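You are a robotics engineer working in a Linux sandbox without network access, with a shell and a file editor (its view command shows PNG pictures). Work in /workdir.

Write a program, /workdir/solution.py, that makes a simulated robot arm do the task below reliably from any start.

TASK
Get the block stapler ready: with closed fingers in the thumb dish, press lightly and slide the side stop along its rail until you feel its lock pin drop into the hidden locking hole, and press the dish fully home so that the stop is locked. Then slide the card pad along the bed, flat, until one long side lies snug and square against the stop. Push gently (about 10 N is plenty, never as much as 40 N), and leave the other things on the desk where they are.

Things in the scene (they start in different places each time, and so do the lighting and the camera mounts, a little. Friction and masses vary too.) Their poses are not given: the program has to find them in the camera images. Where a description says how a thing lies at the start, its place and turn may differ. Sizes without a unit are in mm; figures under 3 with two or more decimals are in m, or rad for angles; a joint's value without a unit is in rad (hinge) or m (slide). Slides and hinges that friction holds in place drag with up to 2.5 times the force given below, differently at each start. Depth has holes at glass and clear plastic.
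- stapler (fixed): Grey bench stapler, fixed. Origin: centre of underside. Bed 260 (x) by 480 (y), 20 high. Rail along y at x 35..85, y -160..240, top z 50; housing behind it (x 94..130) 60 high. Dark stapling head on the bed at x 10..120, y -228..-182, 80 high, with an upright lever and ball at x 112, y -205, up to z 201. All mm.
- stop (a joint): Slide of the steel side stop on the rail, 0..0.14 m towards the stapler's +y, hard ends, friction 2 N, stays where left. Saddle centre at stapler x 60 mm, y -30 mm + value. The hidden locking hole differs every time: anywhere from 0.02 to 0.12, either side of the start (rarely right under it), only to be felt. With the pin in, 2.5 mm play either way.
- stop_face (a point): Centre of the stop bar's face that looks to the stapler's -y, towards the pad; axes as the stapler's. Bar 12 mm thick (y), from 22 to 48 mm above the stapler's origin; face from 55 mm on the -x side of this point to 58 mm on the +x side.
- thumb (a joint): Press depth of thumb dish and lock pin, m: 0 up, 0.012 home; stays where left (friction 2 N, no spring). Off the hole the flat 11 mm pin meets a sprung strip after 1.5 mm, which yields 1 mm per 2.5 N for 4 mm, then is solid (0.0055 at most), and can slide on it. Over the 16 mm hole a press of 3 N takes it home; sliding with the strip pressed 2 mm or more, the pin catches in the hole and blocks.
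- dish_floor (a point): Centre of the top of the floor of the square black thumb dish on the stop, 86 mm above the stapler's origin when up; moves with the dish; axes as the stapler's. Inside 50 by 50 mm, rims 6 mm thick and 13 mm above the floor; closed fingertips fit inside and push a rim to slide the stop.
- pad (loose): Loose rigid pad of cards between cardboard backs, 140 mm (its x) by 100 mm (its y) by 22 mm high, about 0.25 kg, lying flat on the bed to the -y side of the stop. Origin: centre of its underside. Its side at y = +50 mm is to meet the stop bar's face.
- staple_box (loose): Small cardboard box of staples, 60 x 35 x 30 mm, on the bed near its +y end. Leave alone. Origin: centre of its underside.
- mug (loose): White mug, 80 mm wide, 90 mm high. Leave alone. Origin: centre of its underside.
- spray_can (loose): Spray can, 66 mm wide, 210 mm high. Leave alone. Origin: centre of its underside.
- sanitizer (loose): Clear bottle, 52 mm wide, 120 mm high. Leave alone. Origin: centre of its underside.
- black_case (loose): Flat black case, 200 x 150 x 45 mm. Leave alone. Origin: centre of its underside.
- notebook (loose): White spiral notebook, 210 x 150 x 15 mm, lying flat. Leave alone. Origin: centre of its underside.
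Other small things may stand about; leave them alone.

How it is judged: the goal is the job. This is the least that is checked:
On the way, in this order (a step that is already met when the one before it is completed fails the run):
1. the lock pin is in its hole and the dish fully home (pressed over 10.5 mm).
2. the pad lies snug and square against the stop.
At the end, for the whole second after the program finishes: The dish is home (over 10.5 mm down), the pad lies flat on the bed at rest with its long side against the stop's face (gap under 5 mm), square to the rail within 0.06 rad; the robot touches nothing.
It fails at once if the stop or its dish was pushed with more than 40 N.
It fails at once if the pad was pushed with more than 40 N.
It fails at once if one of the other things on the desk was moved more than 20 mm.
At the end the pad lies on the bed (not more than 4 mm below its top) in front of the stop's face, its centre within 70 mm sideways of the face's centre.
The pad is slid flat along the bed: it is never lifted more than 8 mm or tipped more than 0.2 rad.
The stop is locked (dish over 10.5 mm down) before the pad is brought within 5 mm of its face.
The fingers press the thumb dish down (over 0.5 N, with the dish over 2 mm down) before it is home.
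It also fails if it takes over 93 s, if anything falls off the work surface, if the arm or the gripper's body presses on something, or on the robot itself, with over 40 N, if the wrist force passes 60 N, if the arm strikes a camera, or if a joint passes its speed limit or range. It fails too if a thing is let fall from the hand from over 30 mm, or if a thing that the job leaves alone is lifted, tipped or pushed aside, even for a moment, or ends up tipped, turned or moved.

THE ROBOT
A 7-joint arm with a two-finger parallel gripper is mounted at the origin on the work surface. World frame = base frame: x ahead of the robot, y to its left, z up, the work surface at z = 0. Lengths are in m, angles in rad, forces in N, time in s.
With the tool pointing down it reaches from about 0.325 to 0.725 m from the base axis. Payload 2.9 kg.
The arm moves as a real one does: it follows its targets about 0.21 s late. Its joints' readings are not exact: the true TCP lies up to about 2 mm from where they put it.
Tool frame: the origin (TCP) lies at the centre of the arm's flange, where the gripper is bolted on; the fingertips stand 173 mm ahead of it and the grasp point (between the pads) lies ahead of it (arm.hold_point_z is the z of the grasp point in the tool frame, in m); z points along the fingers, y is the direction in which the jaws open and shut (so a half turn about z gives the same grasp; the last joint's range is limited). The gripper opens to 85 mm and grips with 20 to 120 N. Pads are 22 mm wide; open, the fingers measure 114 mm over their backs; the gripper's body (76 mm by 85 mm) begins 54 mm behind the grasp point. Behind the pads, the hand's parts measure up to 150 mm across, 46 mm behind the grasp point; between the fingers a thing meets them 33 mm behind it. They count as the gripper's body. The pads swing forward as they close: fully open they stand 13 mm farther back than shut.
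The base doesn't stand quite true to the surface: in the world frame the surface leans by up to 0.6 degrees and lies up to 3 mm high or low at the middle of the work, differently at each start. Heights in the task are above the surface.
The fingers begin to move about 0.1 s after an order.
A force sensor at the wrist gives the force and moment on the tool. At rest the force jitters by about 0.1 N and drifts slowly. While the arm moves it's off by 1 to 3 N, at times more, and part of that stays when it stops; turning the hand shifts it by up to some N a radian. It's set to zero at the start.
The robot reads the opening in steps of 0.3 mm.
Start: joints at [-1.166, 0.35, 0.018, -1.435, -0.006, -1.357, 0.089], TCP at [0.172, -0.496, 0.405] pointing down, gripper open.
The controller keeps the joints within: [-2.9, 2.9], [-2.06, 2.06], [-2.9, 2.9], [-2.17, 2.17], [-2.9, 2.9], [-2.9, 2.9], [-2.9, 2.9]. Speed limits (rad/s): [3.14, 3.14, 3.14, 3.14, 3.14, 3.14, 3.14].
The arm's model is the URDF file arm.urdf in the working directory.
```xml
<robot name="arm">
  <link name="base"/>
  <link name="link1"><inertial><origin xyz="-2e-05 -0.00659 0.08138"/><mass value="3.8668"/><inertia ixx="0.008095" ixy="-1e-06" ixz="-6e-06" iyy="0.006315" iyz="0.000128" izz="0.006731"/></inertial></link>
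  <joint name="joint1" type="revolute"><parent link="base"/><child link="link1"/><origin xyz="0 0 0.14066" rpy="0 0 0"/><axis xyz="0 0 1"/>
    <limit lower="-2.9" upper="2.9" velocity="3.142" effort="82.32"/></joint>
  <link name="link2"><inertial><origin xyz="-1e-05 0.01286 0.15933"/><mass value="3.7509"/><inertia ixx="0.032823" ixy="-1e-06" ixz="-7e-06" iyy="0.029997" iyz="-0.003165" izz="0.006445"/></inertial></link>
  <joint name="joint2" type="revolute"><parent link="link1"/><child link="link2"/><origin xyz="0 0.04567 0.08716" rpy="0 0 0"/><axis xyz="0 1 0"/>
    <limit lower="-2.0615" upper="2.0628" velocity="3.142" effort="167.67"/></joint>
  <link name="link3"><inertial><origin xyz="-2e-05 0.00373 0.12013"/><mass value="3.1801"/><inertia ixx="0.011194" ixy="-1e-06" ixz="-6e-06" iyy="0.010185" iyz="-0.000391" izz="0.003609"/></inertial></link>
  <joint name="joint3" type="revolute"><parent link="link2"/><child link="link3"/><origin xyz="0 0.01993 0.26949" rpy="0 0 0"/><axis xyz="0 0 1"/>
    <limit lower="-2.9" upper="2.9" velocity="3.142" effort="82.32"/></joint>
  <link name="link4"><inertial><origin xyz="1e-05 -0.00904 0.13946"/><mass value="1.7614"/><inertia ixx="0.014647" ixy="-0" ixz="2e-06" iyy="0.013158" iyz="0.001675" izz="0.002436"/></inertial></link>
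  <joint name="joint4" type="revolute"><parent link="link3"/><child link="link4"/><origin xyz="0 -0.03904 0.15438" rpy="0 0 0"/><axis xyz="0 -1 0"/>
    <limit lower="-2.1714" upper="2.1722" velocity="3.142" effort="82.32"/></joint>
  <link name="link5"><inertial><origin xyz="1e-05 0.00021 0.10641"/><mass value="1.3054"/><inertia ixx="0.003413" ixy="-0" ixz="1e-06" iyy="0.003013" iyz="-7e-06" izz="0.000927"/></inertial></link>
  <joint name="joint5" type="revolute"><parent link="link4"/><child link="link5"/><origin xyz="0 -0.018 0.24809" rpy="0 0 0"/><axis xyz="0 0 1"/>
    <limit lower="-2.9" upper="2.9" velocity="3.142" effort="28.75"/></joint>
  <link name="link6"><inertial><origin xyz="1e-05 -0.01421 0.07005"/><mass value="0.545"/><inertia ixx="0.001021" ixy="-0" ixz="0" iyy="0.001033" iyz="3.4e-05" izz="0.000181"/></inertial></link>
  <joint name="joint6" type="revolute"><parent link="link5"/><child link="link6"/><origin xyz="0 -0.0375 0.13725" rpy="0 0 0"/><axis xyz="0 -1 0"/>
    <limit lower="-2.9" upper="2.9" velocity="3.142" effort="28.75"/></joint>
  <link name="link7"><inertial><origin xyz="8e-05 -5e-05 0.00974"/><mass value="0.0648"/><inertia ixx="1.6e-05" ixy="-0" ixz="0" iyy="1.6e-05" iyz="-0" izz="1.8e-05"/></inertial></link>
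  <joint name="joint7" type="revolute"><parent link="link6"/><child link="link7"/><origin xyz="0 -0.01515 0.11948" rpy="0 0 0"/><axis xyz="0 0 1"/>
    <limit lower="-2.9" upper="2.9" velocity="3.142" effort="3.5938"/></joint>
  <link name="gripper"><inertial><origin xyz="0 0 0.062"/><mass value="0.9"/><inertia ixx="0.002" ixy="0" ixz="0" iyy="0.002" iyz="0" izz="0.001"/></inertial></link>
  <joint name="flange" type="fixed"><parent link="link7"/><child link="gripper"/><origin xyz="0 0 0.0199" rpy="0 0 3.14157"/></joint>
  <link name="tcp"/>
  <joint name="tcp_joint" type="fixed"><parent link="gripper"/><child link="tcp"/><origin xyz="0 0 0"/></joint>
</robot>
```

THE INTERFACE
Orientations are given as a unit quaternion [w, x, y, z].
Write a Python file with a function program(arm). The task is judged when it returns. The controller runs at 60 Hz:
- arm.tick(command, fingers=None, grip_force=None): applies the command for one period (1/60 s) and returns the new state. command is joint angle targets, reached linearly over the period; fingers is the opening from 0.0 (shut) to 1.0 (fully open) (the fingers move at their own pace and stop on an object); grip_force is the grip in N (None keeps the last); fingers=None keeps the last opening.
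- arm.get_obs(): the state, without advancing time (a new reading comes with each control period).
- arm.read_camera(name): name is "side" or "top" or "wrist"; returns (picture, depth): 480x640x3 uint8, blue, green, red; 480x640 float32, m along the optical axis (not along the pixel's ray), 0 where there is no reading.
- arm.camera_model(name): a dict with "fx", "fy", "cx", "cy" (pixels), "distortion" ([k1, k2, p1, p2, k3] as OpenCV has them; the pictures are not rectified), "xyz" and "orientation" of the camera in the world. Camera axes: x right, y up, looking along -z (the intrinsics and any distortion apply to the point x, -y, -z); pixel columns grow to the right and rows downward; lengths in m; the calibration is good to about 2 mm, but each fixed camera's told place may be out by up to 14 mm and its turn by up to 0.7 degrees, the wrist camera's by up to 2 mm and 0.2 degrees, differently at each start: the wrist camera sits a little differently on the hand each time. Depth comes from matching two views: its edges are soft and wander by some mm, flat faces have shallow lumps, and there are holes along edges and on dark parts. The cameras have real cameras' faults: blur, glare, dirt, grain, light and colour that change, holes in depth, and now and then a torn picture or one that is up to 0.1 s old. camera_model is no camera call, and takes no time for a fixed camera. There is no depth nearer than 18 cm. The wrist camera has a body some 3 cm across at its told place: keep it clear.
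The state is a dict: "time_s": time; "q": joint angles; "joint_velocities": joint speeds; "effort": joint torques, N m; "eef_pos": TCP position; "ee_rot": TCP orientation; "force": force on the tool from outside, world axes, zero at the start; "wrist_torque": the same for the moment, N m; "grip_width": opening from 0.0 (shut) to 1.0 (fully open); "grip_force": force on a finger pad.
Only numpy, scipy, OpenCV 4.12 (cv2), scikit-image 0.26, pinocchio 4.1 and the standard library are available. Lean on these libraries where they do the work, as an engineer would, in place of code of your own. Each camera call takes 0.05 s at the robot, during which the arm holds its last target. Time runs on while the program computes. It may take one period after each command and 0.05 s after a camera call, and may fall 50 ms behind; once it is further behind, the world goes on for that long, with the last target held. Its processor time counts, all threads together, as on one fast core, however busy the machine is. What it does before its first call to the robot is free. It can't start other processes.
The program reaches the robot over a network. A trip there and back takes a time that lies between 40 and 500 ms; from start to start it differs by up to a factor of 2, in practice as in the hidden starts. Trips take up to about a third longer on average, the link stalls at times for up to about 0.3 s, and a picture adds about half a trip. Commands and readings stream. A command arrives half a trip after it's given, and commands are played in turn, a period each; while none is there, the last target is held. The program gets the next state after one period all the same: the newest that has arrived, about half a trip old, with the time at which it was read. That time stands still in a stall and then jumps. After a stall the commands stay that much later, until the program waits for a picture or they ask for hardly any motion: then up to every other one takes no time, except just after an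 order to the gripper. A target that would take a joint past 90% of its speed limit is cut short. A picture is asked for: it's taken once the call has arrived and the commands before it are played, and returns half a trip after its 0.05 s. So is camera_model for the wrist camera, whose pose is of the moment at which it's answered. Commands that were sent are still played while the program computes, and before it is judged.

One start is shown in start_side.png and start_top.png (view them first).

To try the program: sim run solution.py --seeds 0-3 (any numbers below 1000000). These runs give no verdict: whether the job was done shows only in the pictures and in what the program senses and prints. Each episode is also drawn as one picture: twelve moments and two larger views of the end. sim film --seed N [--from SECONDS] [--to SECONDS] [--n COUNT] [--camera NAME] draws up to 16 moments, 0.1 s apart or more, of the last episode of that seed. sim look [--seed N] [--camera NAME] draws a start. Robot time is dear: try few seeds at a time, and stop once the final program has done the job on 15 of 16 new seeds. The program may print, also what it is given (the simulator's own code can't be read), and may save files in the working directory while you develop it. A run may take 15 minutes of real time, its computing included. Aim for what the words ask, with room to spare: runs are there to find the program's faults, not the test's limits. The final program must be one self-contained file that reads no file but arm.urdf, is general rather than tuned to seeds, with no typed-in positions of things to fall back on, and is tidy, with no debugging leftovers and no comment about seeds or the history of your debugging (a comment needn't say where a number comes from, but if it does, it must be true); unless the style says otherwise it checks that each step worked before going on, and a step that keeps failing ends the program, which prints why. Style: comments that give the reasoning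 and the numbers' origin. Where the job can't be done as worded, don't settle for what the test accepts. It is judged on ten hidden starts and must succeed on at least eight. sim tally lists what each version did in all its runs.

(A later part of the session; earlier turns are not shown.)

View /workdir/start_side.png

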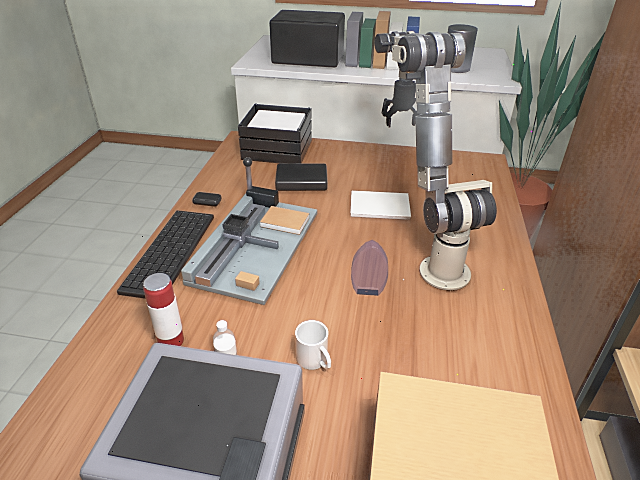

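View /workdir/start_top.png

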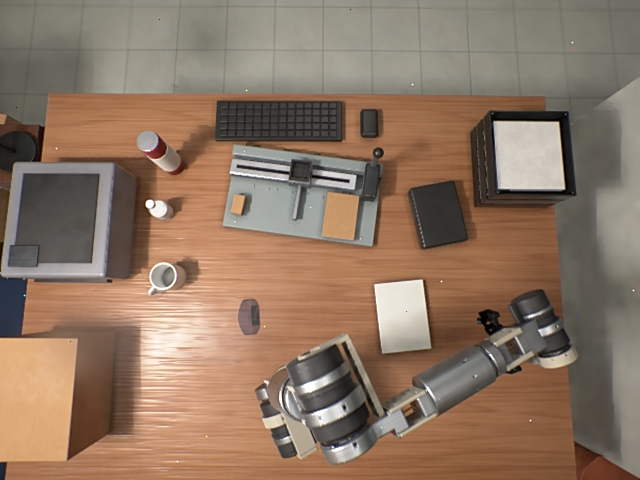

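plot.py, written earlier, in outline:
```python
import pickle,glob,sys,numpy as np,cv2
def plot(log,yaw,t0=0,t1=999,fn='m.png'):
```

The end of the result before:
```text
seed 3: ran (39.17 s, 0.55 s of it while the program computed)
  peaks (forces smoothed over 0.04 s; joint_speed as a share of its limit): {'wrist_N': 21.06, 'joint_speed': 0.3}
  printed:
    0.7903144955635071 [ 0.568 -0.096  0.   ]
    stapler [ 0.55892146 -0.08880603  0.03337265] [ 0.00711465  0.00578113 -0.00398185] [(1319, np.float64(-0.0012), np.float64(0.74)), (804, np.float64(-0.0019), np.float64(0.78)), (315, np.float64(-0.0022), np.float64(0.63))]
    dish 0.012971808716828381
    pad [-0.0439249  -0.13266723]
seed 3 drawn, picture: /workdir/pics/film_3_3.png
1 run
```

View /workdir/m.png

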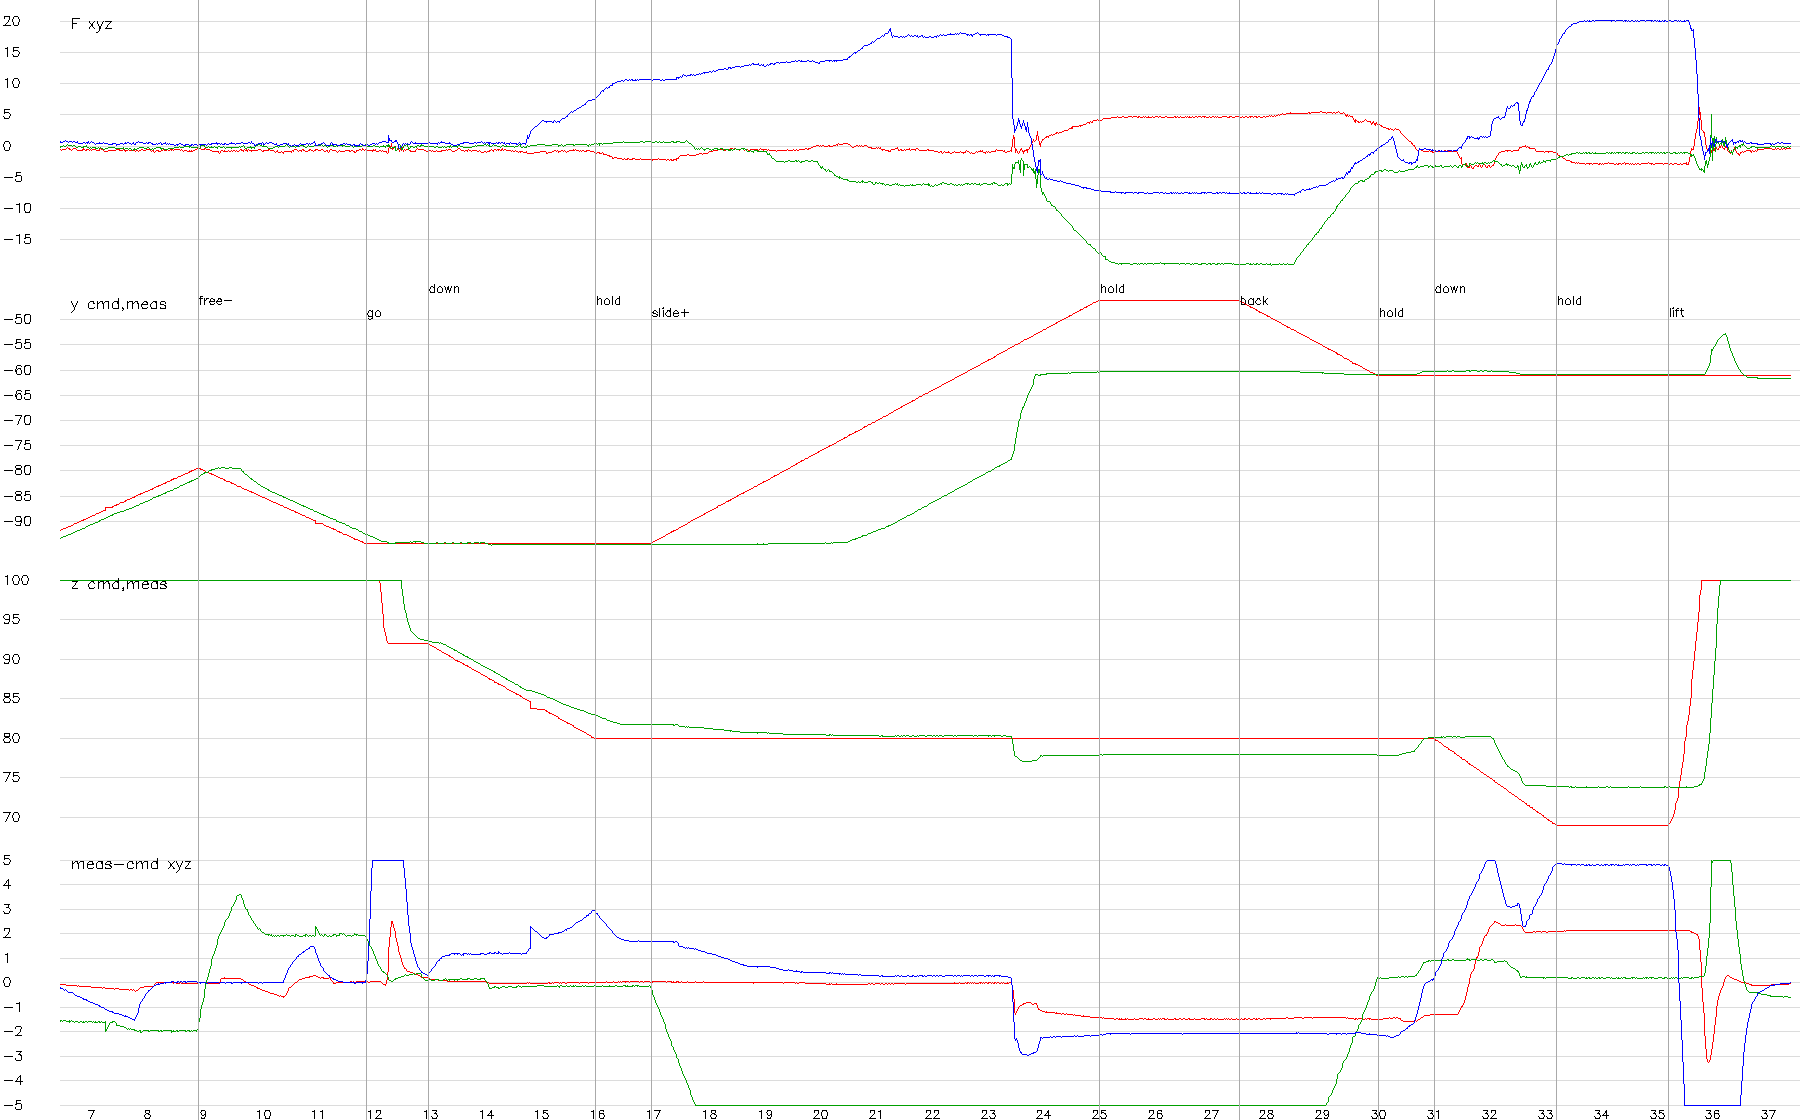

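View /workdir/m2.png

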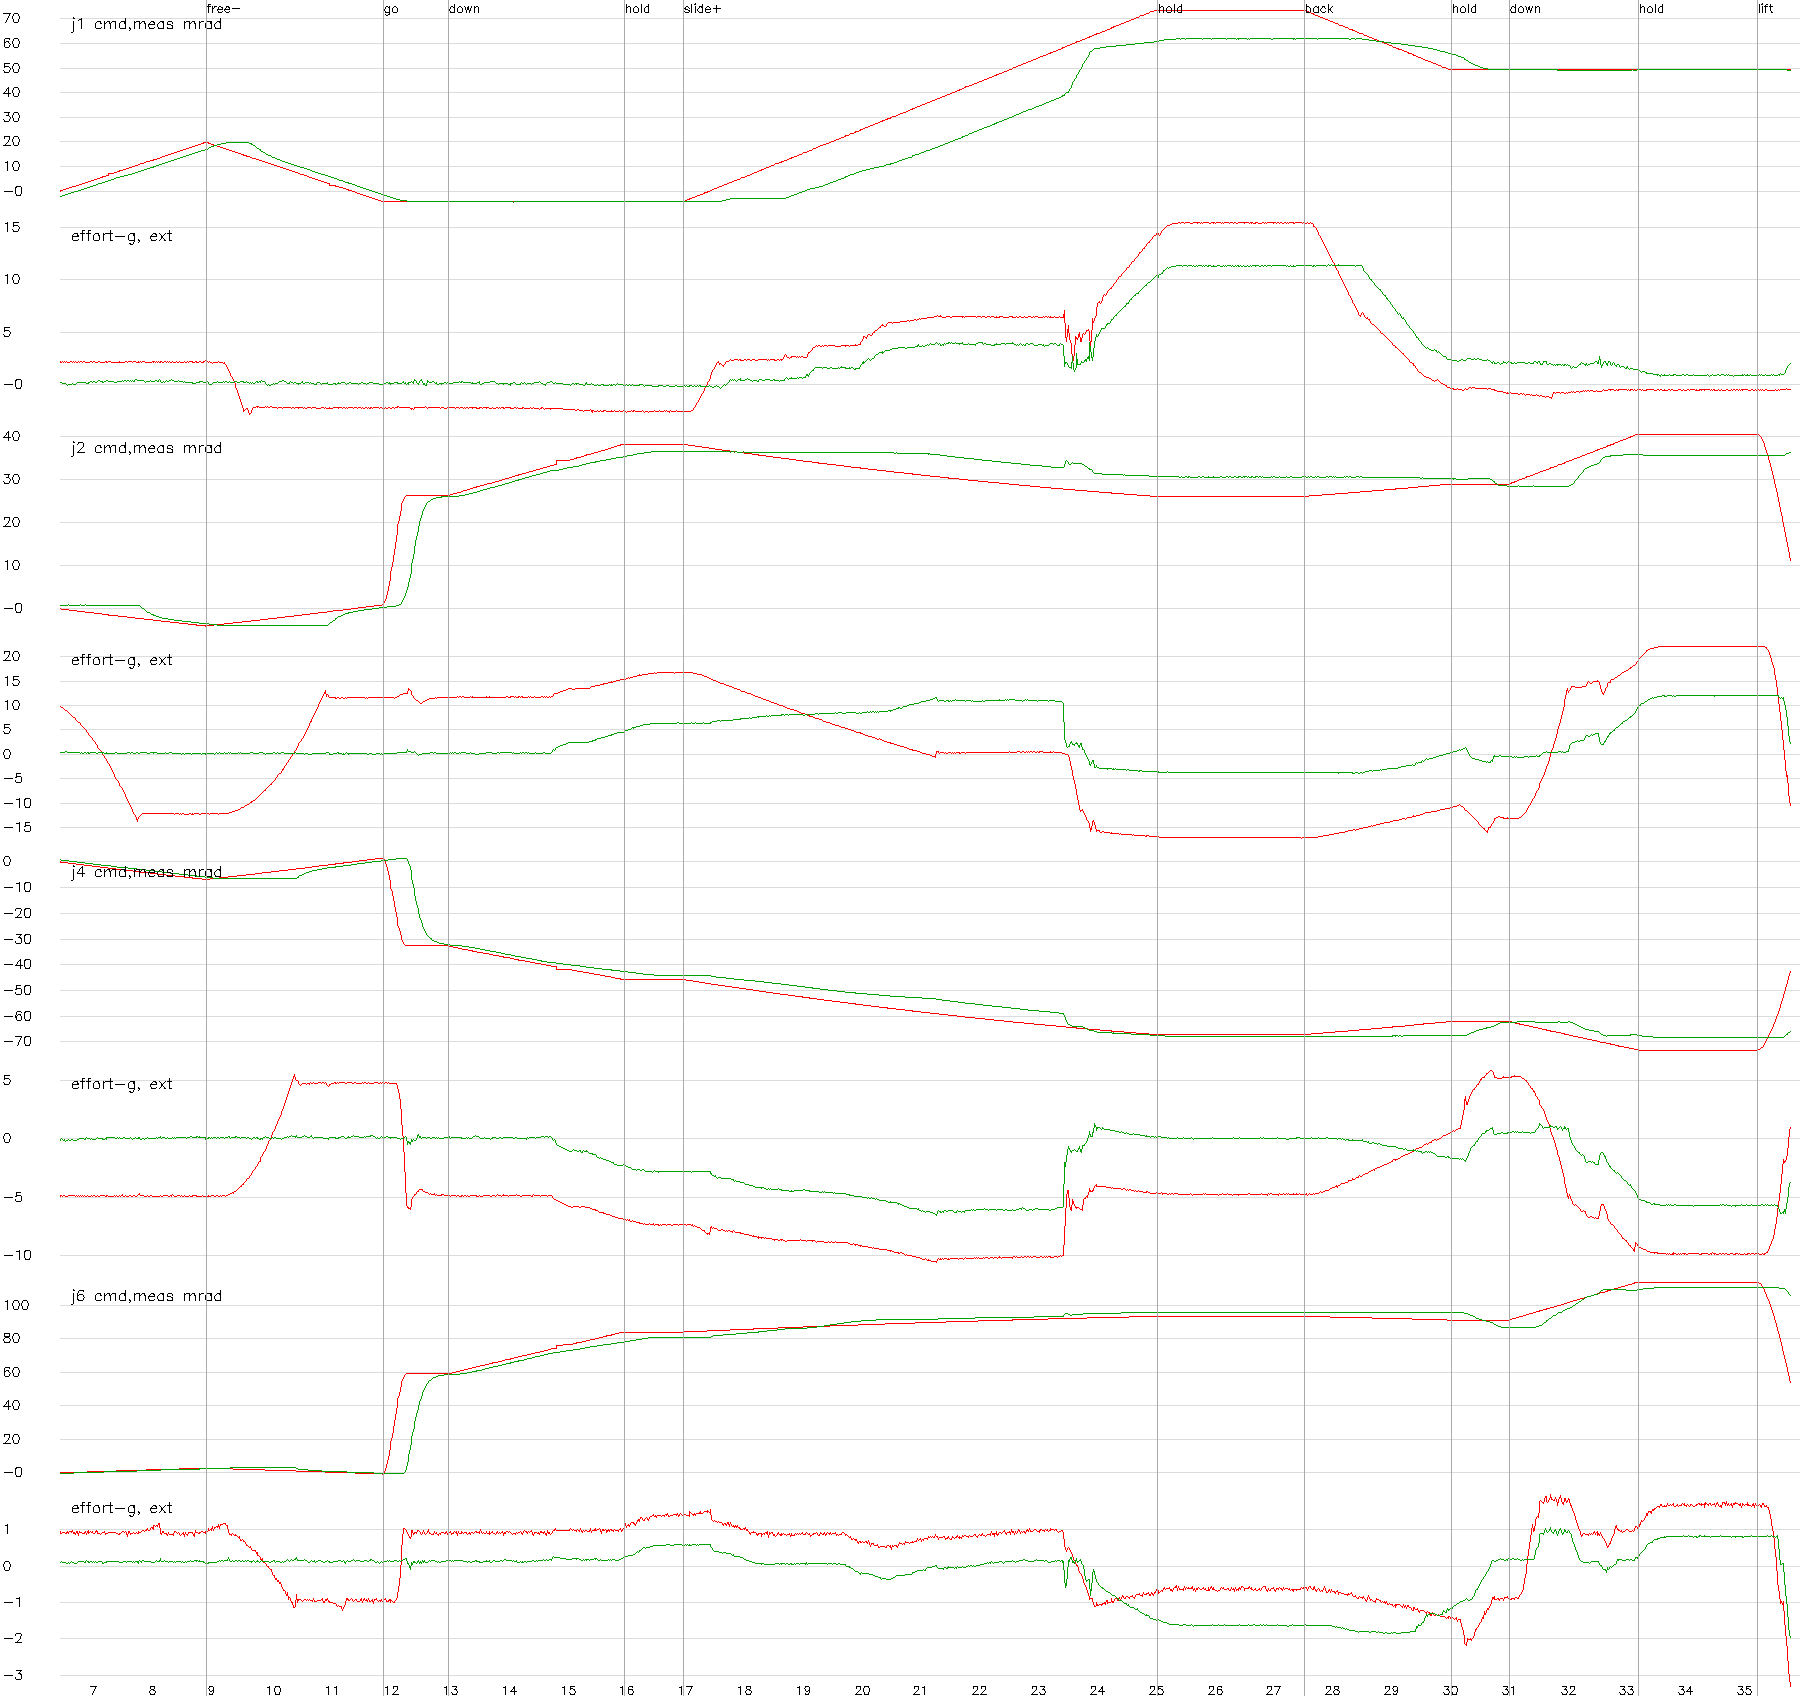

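```bash
cd /workdir; python -c "
from plot import *
o=pickle.load(open(sorted(glob.glob('data/p2*'))[-1],'rb')); jplot(o['log'],6.5,99,js=(0,2,4,6))
np.set_printoptions(linewidth=200,suppress=True)
for l in o['log'][::12]:
  if 14<l[1]<26: print(round(l[1],2),np.round((l[7]-l[8])*1e3,1),np.round(l[9],1),np.round(l[4],1),np.round(l[5],2))
"
```

View /workdir/m2.png

```text
14.07 [-0.   1.2 -0.3 -1.3  0.   2.5  0.1] [ -2.3 -23.3  -5.2   6.7  -1.9   0.9   0.1] [-1.   0.1  0.6] [ 0.    0.03 -0.  ]
14.28 [-0.   1.1  0.3 -1.3 -0.   2.4  0.1] [ -2.2 -23.3  -4.5   6.7  -1.9   0.9   0.1] [-0.5  0.1  0.5] [ 0.    0.03 -0.  ]
14.48 [-0.   1.1  0.4 -1.3 -0.   2.4  0.1] [ -2.3 -23.3  -4.1   6.7  -1.8   0.9   0.1] [-0.6 -0.1  0.3] [0.   0.03 0.  ]
14.68 [-0.   1.1  0.4 -1.3 -0.1  2.4  0.1] [ -2.3 -23.3  -3.9   6.7  -1.9   0.9   0.1] [-0.9 -0.1  0.4] [ 0.    0.03 -0.  ]
14.88 [-0.   1.2  0.3 -1.4 -0.1  2.5 -0.1] [ -2.3 -23.   -3.5   6.4  -1.9   1.    0.1] [-1.2  0.1  1.7] [0.04 0.08 0.  ]
14.93 [-0.1  2.   0.3 -2.2 -0.1  4.1 -0.1] [ -2.4 -22.5  -3.4   6.3  -1.9   1.    0.1] [-1.1  0.1  2.4] [0.05 0.07 0.  ]
15.28 [-0.1  1.9  0.4 -2.  -0.1  3.8 -0. ] [ -2.5 -21.6  -2.9   5.8  -2.    0.9   0. ] [-1.1  0.1  3.9] [ 0.07  0.05 -0.  ]
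15.47 [-0.1  2.   0.3 -2.2 -0.1  4.1  0. ] [ -2.5 -21.6  -2.6   5.7  -2.    1.    0.1] [-0.9  0.1  4.1] [0.06 0.05 0.  ]
15.68 [-0.1  2.3  0.4 -2.4 -0.1  4.6  0. ] [ -2.6 -20.8  -2.3   5.3  -2.    1.    0.1] [-0.8  0.2  5.4] [0.09 0.06 0.  ]
15.88 [-0.1  2.6  0.4 -2.8 -0.1  5.3  0.1] [ -2.6 -20.2  -2.3   4.9  -2.1   1.    0.1] [-0.8  0.2  6.6] [0.1  0.05 0.  ]
16.08 [-0.1  2.9  0.4 -3.1 -0.1  6.   0.1] [ -2.5 -19.7  -2.2   4.6  -2.    1.    0.1] [-1.   0.4  7.5] [ 0.12  0.08 -0.  ]
16.28 [-0.1  2.4  0.4 -2.5 -0.1  4.8  0.1] [ -2.6 -19.2  -2.3   4.5  -2.1   1.1   0.1] [-1.3  0.3  9.2] [0.13 0.16 0.  ]
16.47 [-0.1  1.9  0.4 -2.  -0.1  3.7  0.1] [ -2.6 -18.7  -2.3   4.2  -2.    1.3   0.1] [-1.9  0.5 10.1] [ 0.16  0.23 -0.  ]
16.68 [-0.2  1.8  0.4 -1.7 -0.1  3.1  0.1] [ -2.6 -18.4  -2.3   4.1  -2.    1.4   0.1] [-2.2  0.5 10.5] [ 0.17  0.27 -0.  ]
16.88 [-0.2  1.8  0.4 -1.6 -0.1  3.1  0.1] [ -2.6 -18.4  -2.3   4.2  -2.1   1.4   0. ] [-2.1  0.5 10.5] [0.17 0.27 0.  ]
17.08 [-0.1  1.7  0.4 -1.6 -0.1  3.   0.1] [ -2.6 -18.3  -2.3   4.2  -2.    1.4   0. ] [-2.1  0.6 10.6] [ 0.17  0.27 -0.  ]
17.28 [ 1.8  1.3  0.4 -2.3 -0.1  3.3  2. ] [ -2.3 -18.5  -2.3   4.1  -2.1   1.4   0.1] [-2.2  0.5 10.5] [0.17 0.27 0.  ]
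17.47 [ 3.7  0.9  0.4 -3.  -0.1  3.7  3.3] [ -0.3 -19.2  -2.3   3.5  -2.1   1.5   0.2] [-2.3  0.6 10.6] [ 0.17  0.27 -0.  ]
17.68 [ 5.6  0.6  0.4 -3.  -0.   2.9  4.9] [  2.1 -20.2  -2.3   3.7  -2.    1.2   0.1] [-1.5  0.6 11.4] [0.16 0.17 0.01]
17.88 [ 6.6  0.2  0.5 -3.2  1.6  2.7  5.7] [  2.2 -21.2  -2.2   3.7  -1.4   1.1   0.1] [-1.5 -0.3 11.4] [-0.02  0.13 -0.  ]
18.07 [ 8.4 -0.1  0.6 -3.4  2.   2.4  5.9] [  2.3 -22.   -2.3   3.5  -1.3   1.    0.1] [-1.1 -0.5 11.7] [-0.06  0.08  0.01]
18.28 [10.3 -0.5  0.5 -3.6  2.   2.   7.9] [  2.3 -23.   -2.2   3.2  -1.4   1.    0.2] [-0.7 -0.5 12.1] [-0.05  0.01  0.  ]
18.48 [12.2 -0.8  0.5 -3.8  2.   1.6  9.9] [  2.3 -23.9  -2.3   3.   -1.3   0.9   0.1] [-0.5 -0.5 12.4] [-0.04 -0.01  0.01]
18.67 [14.1 -1.2  0.6 -3.9  2.1  1.2 10.8] [  2.3 -24.7  -2.3   2.9  -1.3   0.8   0. ] [-0.5 -0.5 12.7] [-0.06 -0.01  0.01]
18.88 [15.4 -1.5  0.6 -4.   3.4  0.7 10.7] [  2.5 -25.6  -2.2   2.8  -1.3   0.9   0.2] [-0.5 -0.8 12.9] [-0.12 -0.01  0.01]
19.08 [15.4 -1.9  0.6 -4.   7.5  0.7 10.6] [  2.6 -26.5  -2.3   2.9  -1.3   0.9   0.1] [-0.6 -1.  13. ] [-0.12 -0.01  0.  ]
19.28 [15.8 -2.2  0.7 -4.  10.6  0.5 10.6] [  3.3 -27.3  -2.2   2.8  -0.9   0.9   0.1] [-0.7 -2.  13.2] [-0.31 -0.01 -0.  ]
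19.48 [16.4 -2.5  1.8 -4.1 11.1 -0.1 10.6] [  3.7 -28.3  -2.3   2.7  -0.8   0.9   0. ] [-0.6 -2.5 13.3] [-0.4  0.   0. ]
19.68 [16.6 -2.9  3.8 -4.1 11.1 -0.9 10.7] [  3.7 -29.   -2.3   2.7  -0.7   0.9   0.1] [-0.6 -2.4 13.6] [-0.4   0.    0.01]
19.88 [16.7 -3.2  5.7 -4.2 11.2 -1.7 10.8] [  3.7 -29.8  -2.3   2.6  -0.8   0.9   0.1] [-0.3 -2.4 13.6] [-0.4  -0.03  0.01]
20.08 [16.6 -3.5  7.8 -4.3 11.2 -2.3 10.7] [  3.8 -30.6  -2.3   2.4  -0.8   0.7   0.1] [ 0.1 -2.5 13.4] [-0.45 -0.15  0.01]
20.27 [17.5 -3.8  8.3 -4.5 12.5 -2.4 10.8] [  4.7 -31.4  -1.7   2.2  -0.4   0.6   0.1] [ 0.2 -3.7 13.7] [-0.68 -0.18  0.01]
20.48 [18.3 -4.1  9.1 -4.7 12.8 -2.7 10.8] [  5.7 -32.2  -1.1   2.   -0.4   0.5   0.1] [ 0.5 -5.2 13.7] [-0.96 -0.24  0.01]
20.67 [18.9 -4.4  9.5 -4.9 14.  -2.7 10.9] [  5.9 -32.9  -0.9   1.8   0.    0.5   0.1] [ 0.4 -5.7 14.3] [-1.01 -0.22  0.01]
20.88 [19.  -4.6  9.7 -5.1 14.3 -2.5 10.7] [  6.  -33.7  -0.8   1.6   0.1   0.6   0.1] [ 0.2 -5.6 15.6] [-1.07 -0.17  0.01]
21.07 [19.3 -4.9  9.9 -5.4 14.6 -2.2 10.8] [  6.2 -34.4  -0.5   1.4   0.3   0.8   0.1] [-0.2 -5.9 16.7] [-1.1  -0.11  0.02]
21.27 [19.5 -5.1 10.1 -5.6 14.9 -2.  10.9] [  6.4 -35.1  -0.3   1.1   0.3   0.8   0.1] [-0.4 -6.  17.6] [-1.14 -0.06  0.01]
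21.48 [19.6 -5.1 10.2 -5.6 15.1 -2.  10.9] [  6.5 -34.7  -0.3   1.2   0.4   0.8   0.2] [-0.2 -6.  17.6] [-1.17 -0.06  0.01]
21.68 [19.5 -5.  10.2 -5.5 15.1 -2.  10.8] [  6.5 -34.7  -0.2   1.3   0.5   0.8   0.2] [-0.4 -6.3 17.6] [-1.17 -0.06  0.01]
21.88 [19.6 -5.  10.2 -5.5 15.2 -1.9 10.9] [  6.4 -34.6  -0.3   1.3   0.5   0.9   0.1] [-0.2 -6.2 17.7] [-1.17 -0.04  0.01]
22.08 [19.5 -5.  10.2 -5.4 15.1 -1.8 10.8] [  6.4 -34.6  -0.1   1.3   0.4   0.8   0.1] [-0.4 -6.3 17.4] [-1.16 -0.02  0.02]
22.28 [19.5 -4.9 10.2 -5.4 15.2 -1.7 10.8] [  6.5 -34.6  -0.2   1.3   0.4   0.9   0.1] [-0.7 -6.1 17.8] [-1.17 -0.01  0.02]
22.48 [19.6 -4.9 10.2 -5.4 15.2 -1.7 10.9] [  6.5 -34.5  -0.2   1.4   0.4   0.9   0.1] [-1.  -6.1 17.9] [-1.16  0.01  0.01]
22.68 [19.5 -4.9 10.2 -5.3 15.2 -1.6 10.8] [  6.5 -34.5  -0.2   1.3   0.4   0.9   0.1] [-0.9 -6.4 18. ] [-1.16  0.03  0.  ]
22.88 [19.5 -4.9 10.2 -5.3 15.2 -1.5 10.8] [  6.4 -34.4  -0.2   1.3   0.5   0.9   0.1] [-1.  -6.1 17.8] [-1.15  0.04  0.01]
23.08 [19.5 -4.9 10.2 -5.2 15.2 -1.4 10.8] [  6.5 -34.5  -0.2   1.4   0.4   1.    0.1] [-0.8 -6.  17.8] [-1.15  0.05  0.01]
23.28 [19.5 -4.9 10.2 -5.2 15.2 -1.3 10.8] [  6.4 -34.5  -0.2   1.3   0.4   1.    0.1] [-0.6 -6.  17.8] [-1.15  0.05  0.02]
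23.48 [19.5 -4.9 10.2 -5.2 15.2 -1.2 10.8] [  6.5 -34.5  -0.3   1.4   0.4   1.    0.1] [-0.7 -5.9 17.5] [-1.15  0.05  0.02]
23.68 [17.8 -5.9  2.6 -0.9 12.5 -1.8 -1.8] [  4.2 -37.    0.5   5.4   1.2   0.4   0. ] [-1.2 -2.5  4.1] [-0.49  0.05 -0.02]
23.88 [10.4 -6.1  4.2 -0.6  7.5 -2.2  0.3] [  4.7 -46.3   3.2   5.3   1.5  -0.3  -0.1] [-0.3 -3.3  1.7] [-0.66 -0.01 -0.  ]
24.07 [ 5.8 -4.5  7.1  0.6  3.4 -2.3  2.2] [  5.9 -48.4   3.7   7.    1.6  -1.    0. ] [ 0.1 -4.8 -2.1] [-0.72 -0.1  -0.01]
24.28 [ 6.7 -4.3  7.3  0.8  4.3 -2.6  2.3] [  8.6 -50.8   4.1   7.3   1.7  -0.9   0.1] [ 2.2 -9.4 -5.4] [-1.74 -0.46 -0.02]
24.48 [ 8.2 -4.4  7.5  0.7  4.7 -2.5  2.2] [ 10.  -51.1   4.1   7.2   1.7  -0.9   0.1] [  2.7 -11.2  -5.7] [-2.07 -0.59 -0.02]
24.68 [ 9.7 -4.5  7.7  0.6  5.1 -2.4  2.2] [ 11.3 -51.2   4.1   7.1   1.7  -0.9   0.1] [  3.6 -13.1  -6.2] [-2.39 -0.7  -0.03]
24.88 [11.1 -4.6  7.9  0.4  5.5 -2.4  2.2] [ 12.6 -51.4   4.    6.9   1.7  -0.8   0. ] [  4.  -14.8  -6.6] [-2.74 -0.82 -0.03]
25.08 [12.5 -4.7  8.1  0.3  5.9 -2.4  2. ] [ 14.1 -51.7   4.    6.8   1.7  -0.8   0. ] [  4.6 -16.7  -7.2] [-3.1  -0.94 -0.03]
25.27 [12.2 -4.6  8.3  0.5  7.3 -2.4  0.6] [ 15.  -51.8   4.    6.7   2.2  -0.6   0.1] [  5.  -17.9  -7.3] [-3.32 -1.   -0.03]
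25.48 [11.8 -4.5  8.3  0.7  7.9 -2.4 -0.6] [ 15.4 -51.8   4.1   6.7   2.4  -0.5  -0. ] [  5.2 -18.8  -7.4] [-3.45 -1.04 -0.03]
25.68 [11.7 -4.5  8.4  0.7  7.9 -2.4 -0.8] [ 15.5 -51.8   4.1   6.7   2.4  -0.6   0. ] [  5.3 -18.7  -7.5] [-3.45 -1.05 -0.03]
25.88 [11.8 -4.5  8.4  0.7  7.9 -2.4 -0.8] [ 15.4 -51.8   4.1   6.7   2.4  -0.7   0. ] [  5.3 -18.7  -7.4] [-3.45 -1.05 -0.03]
```

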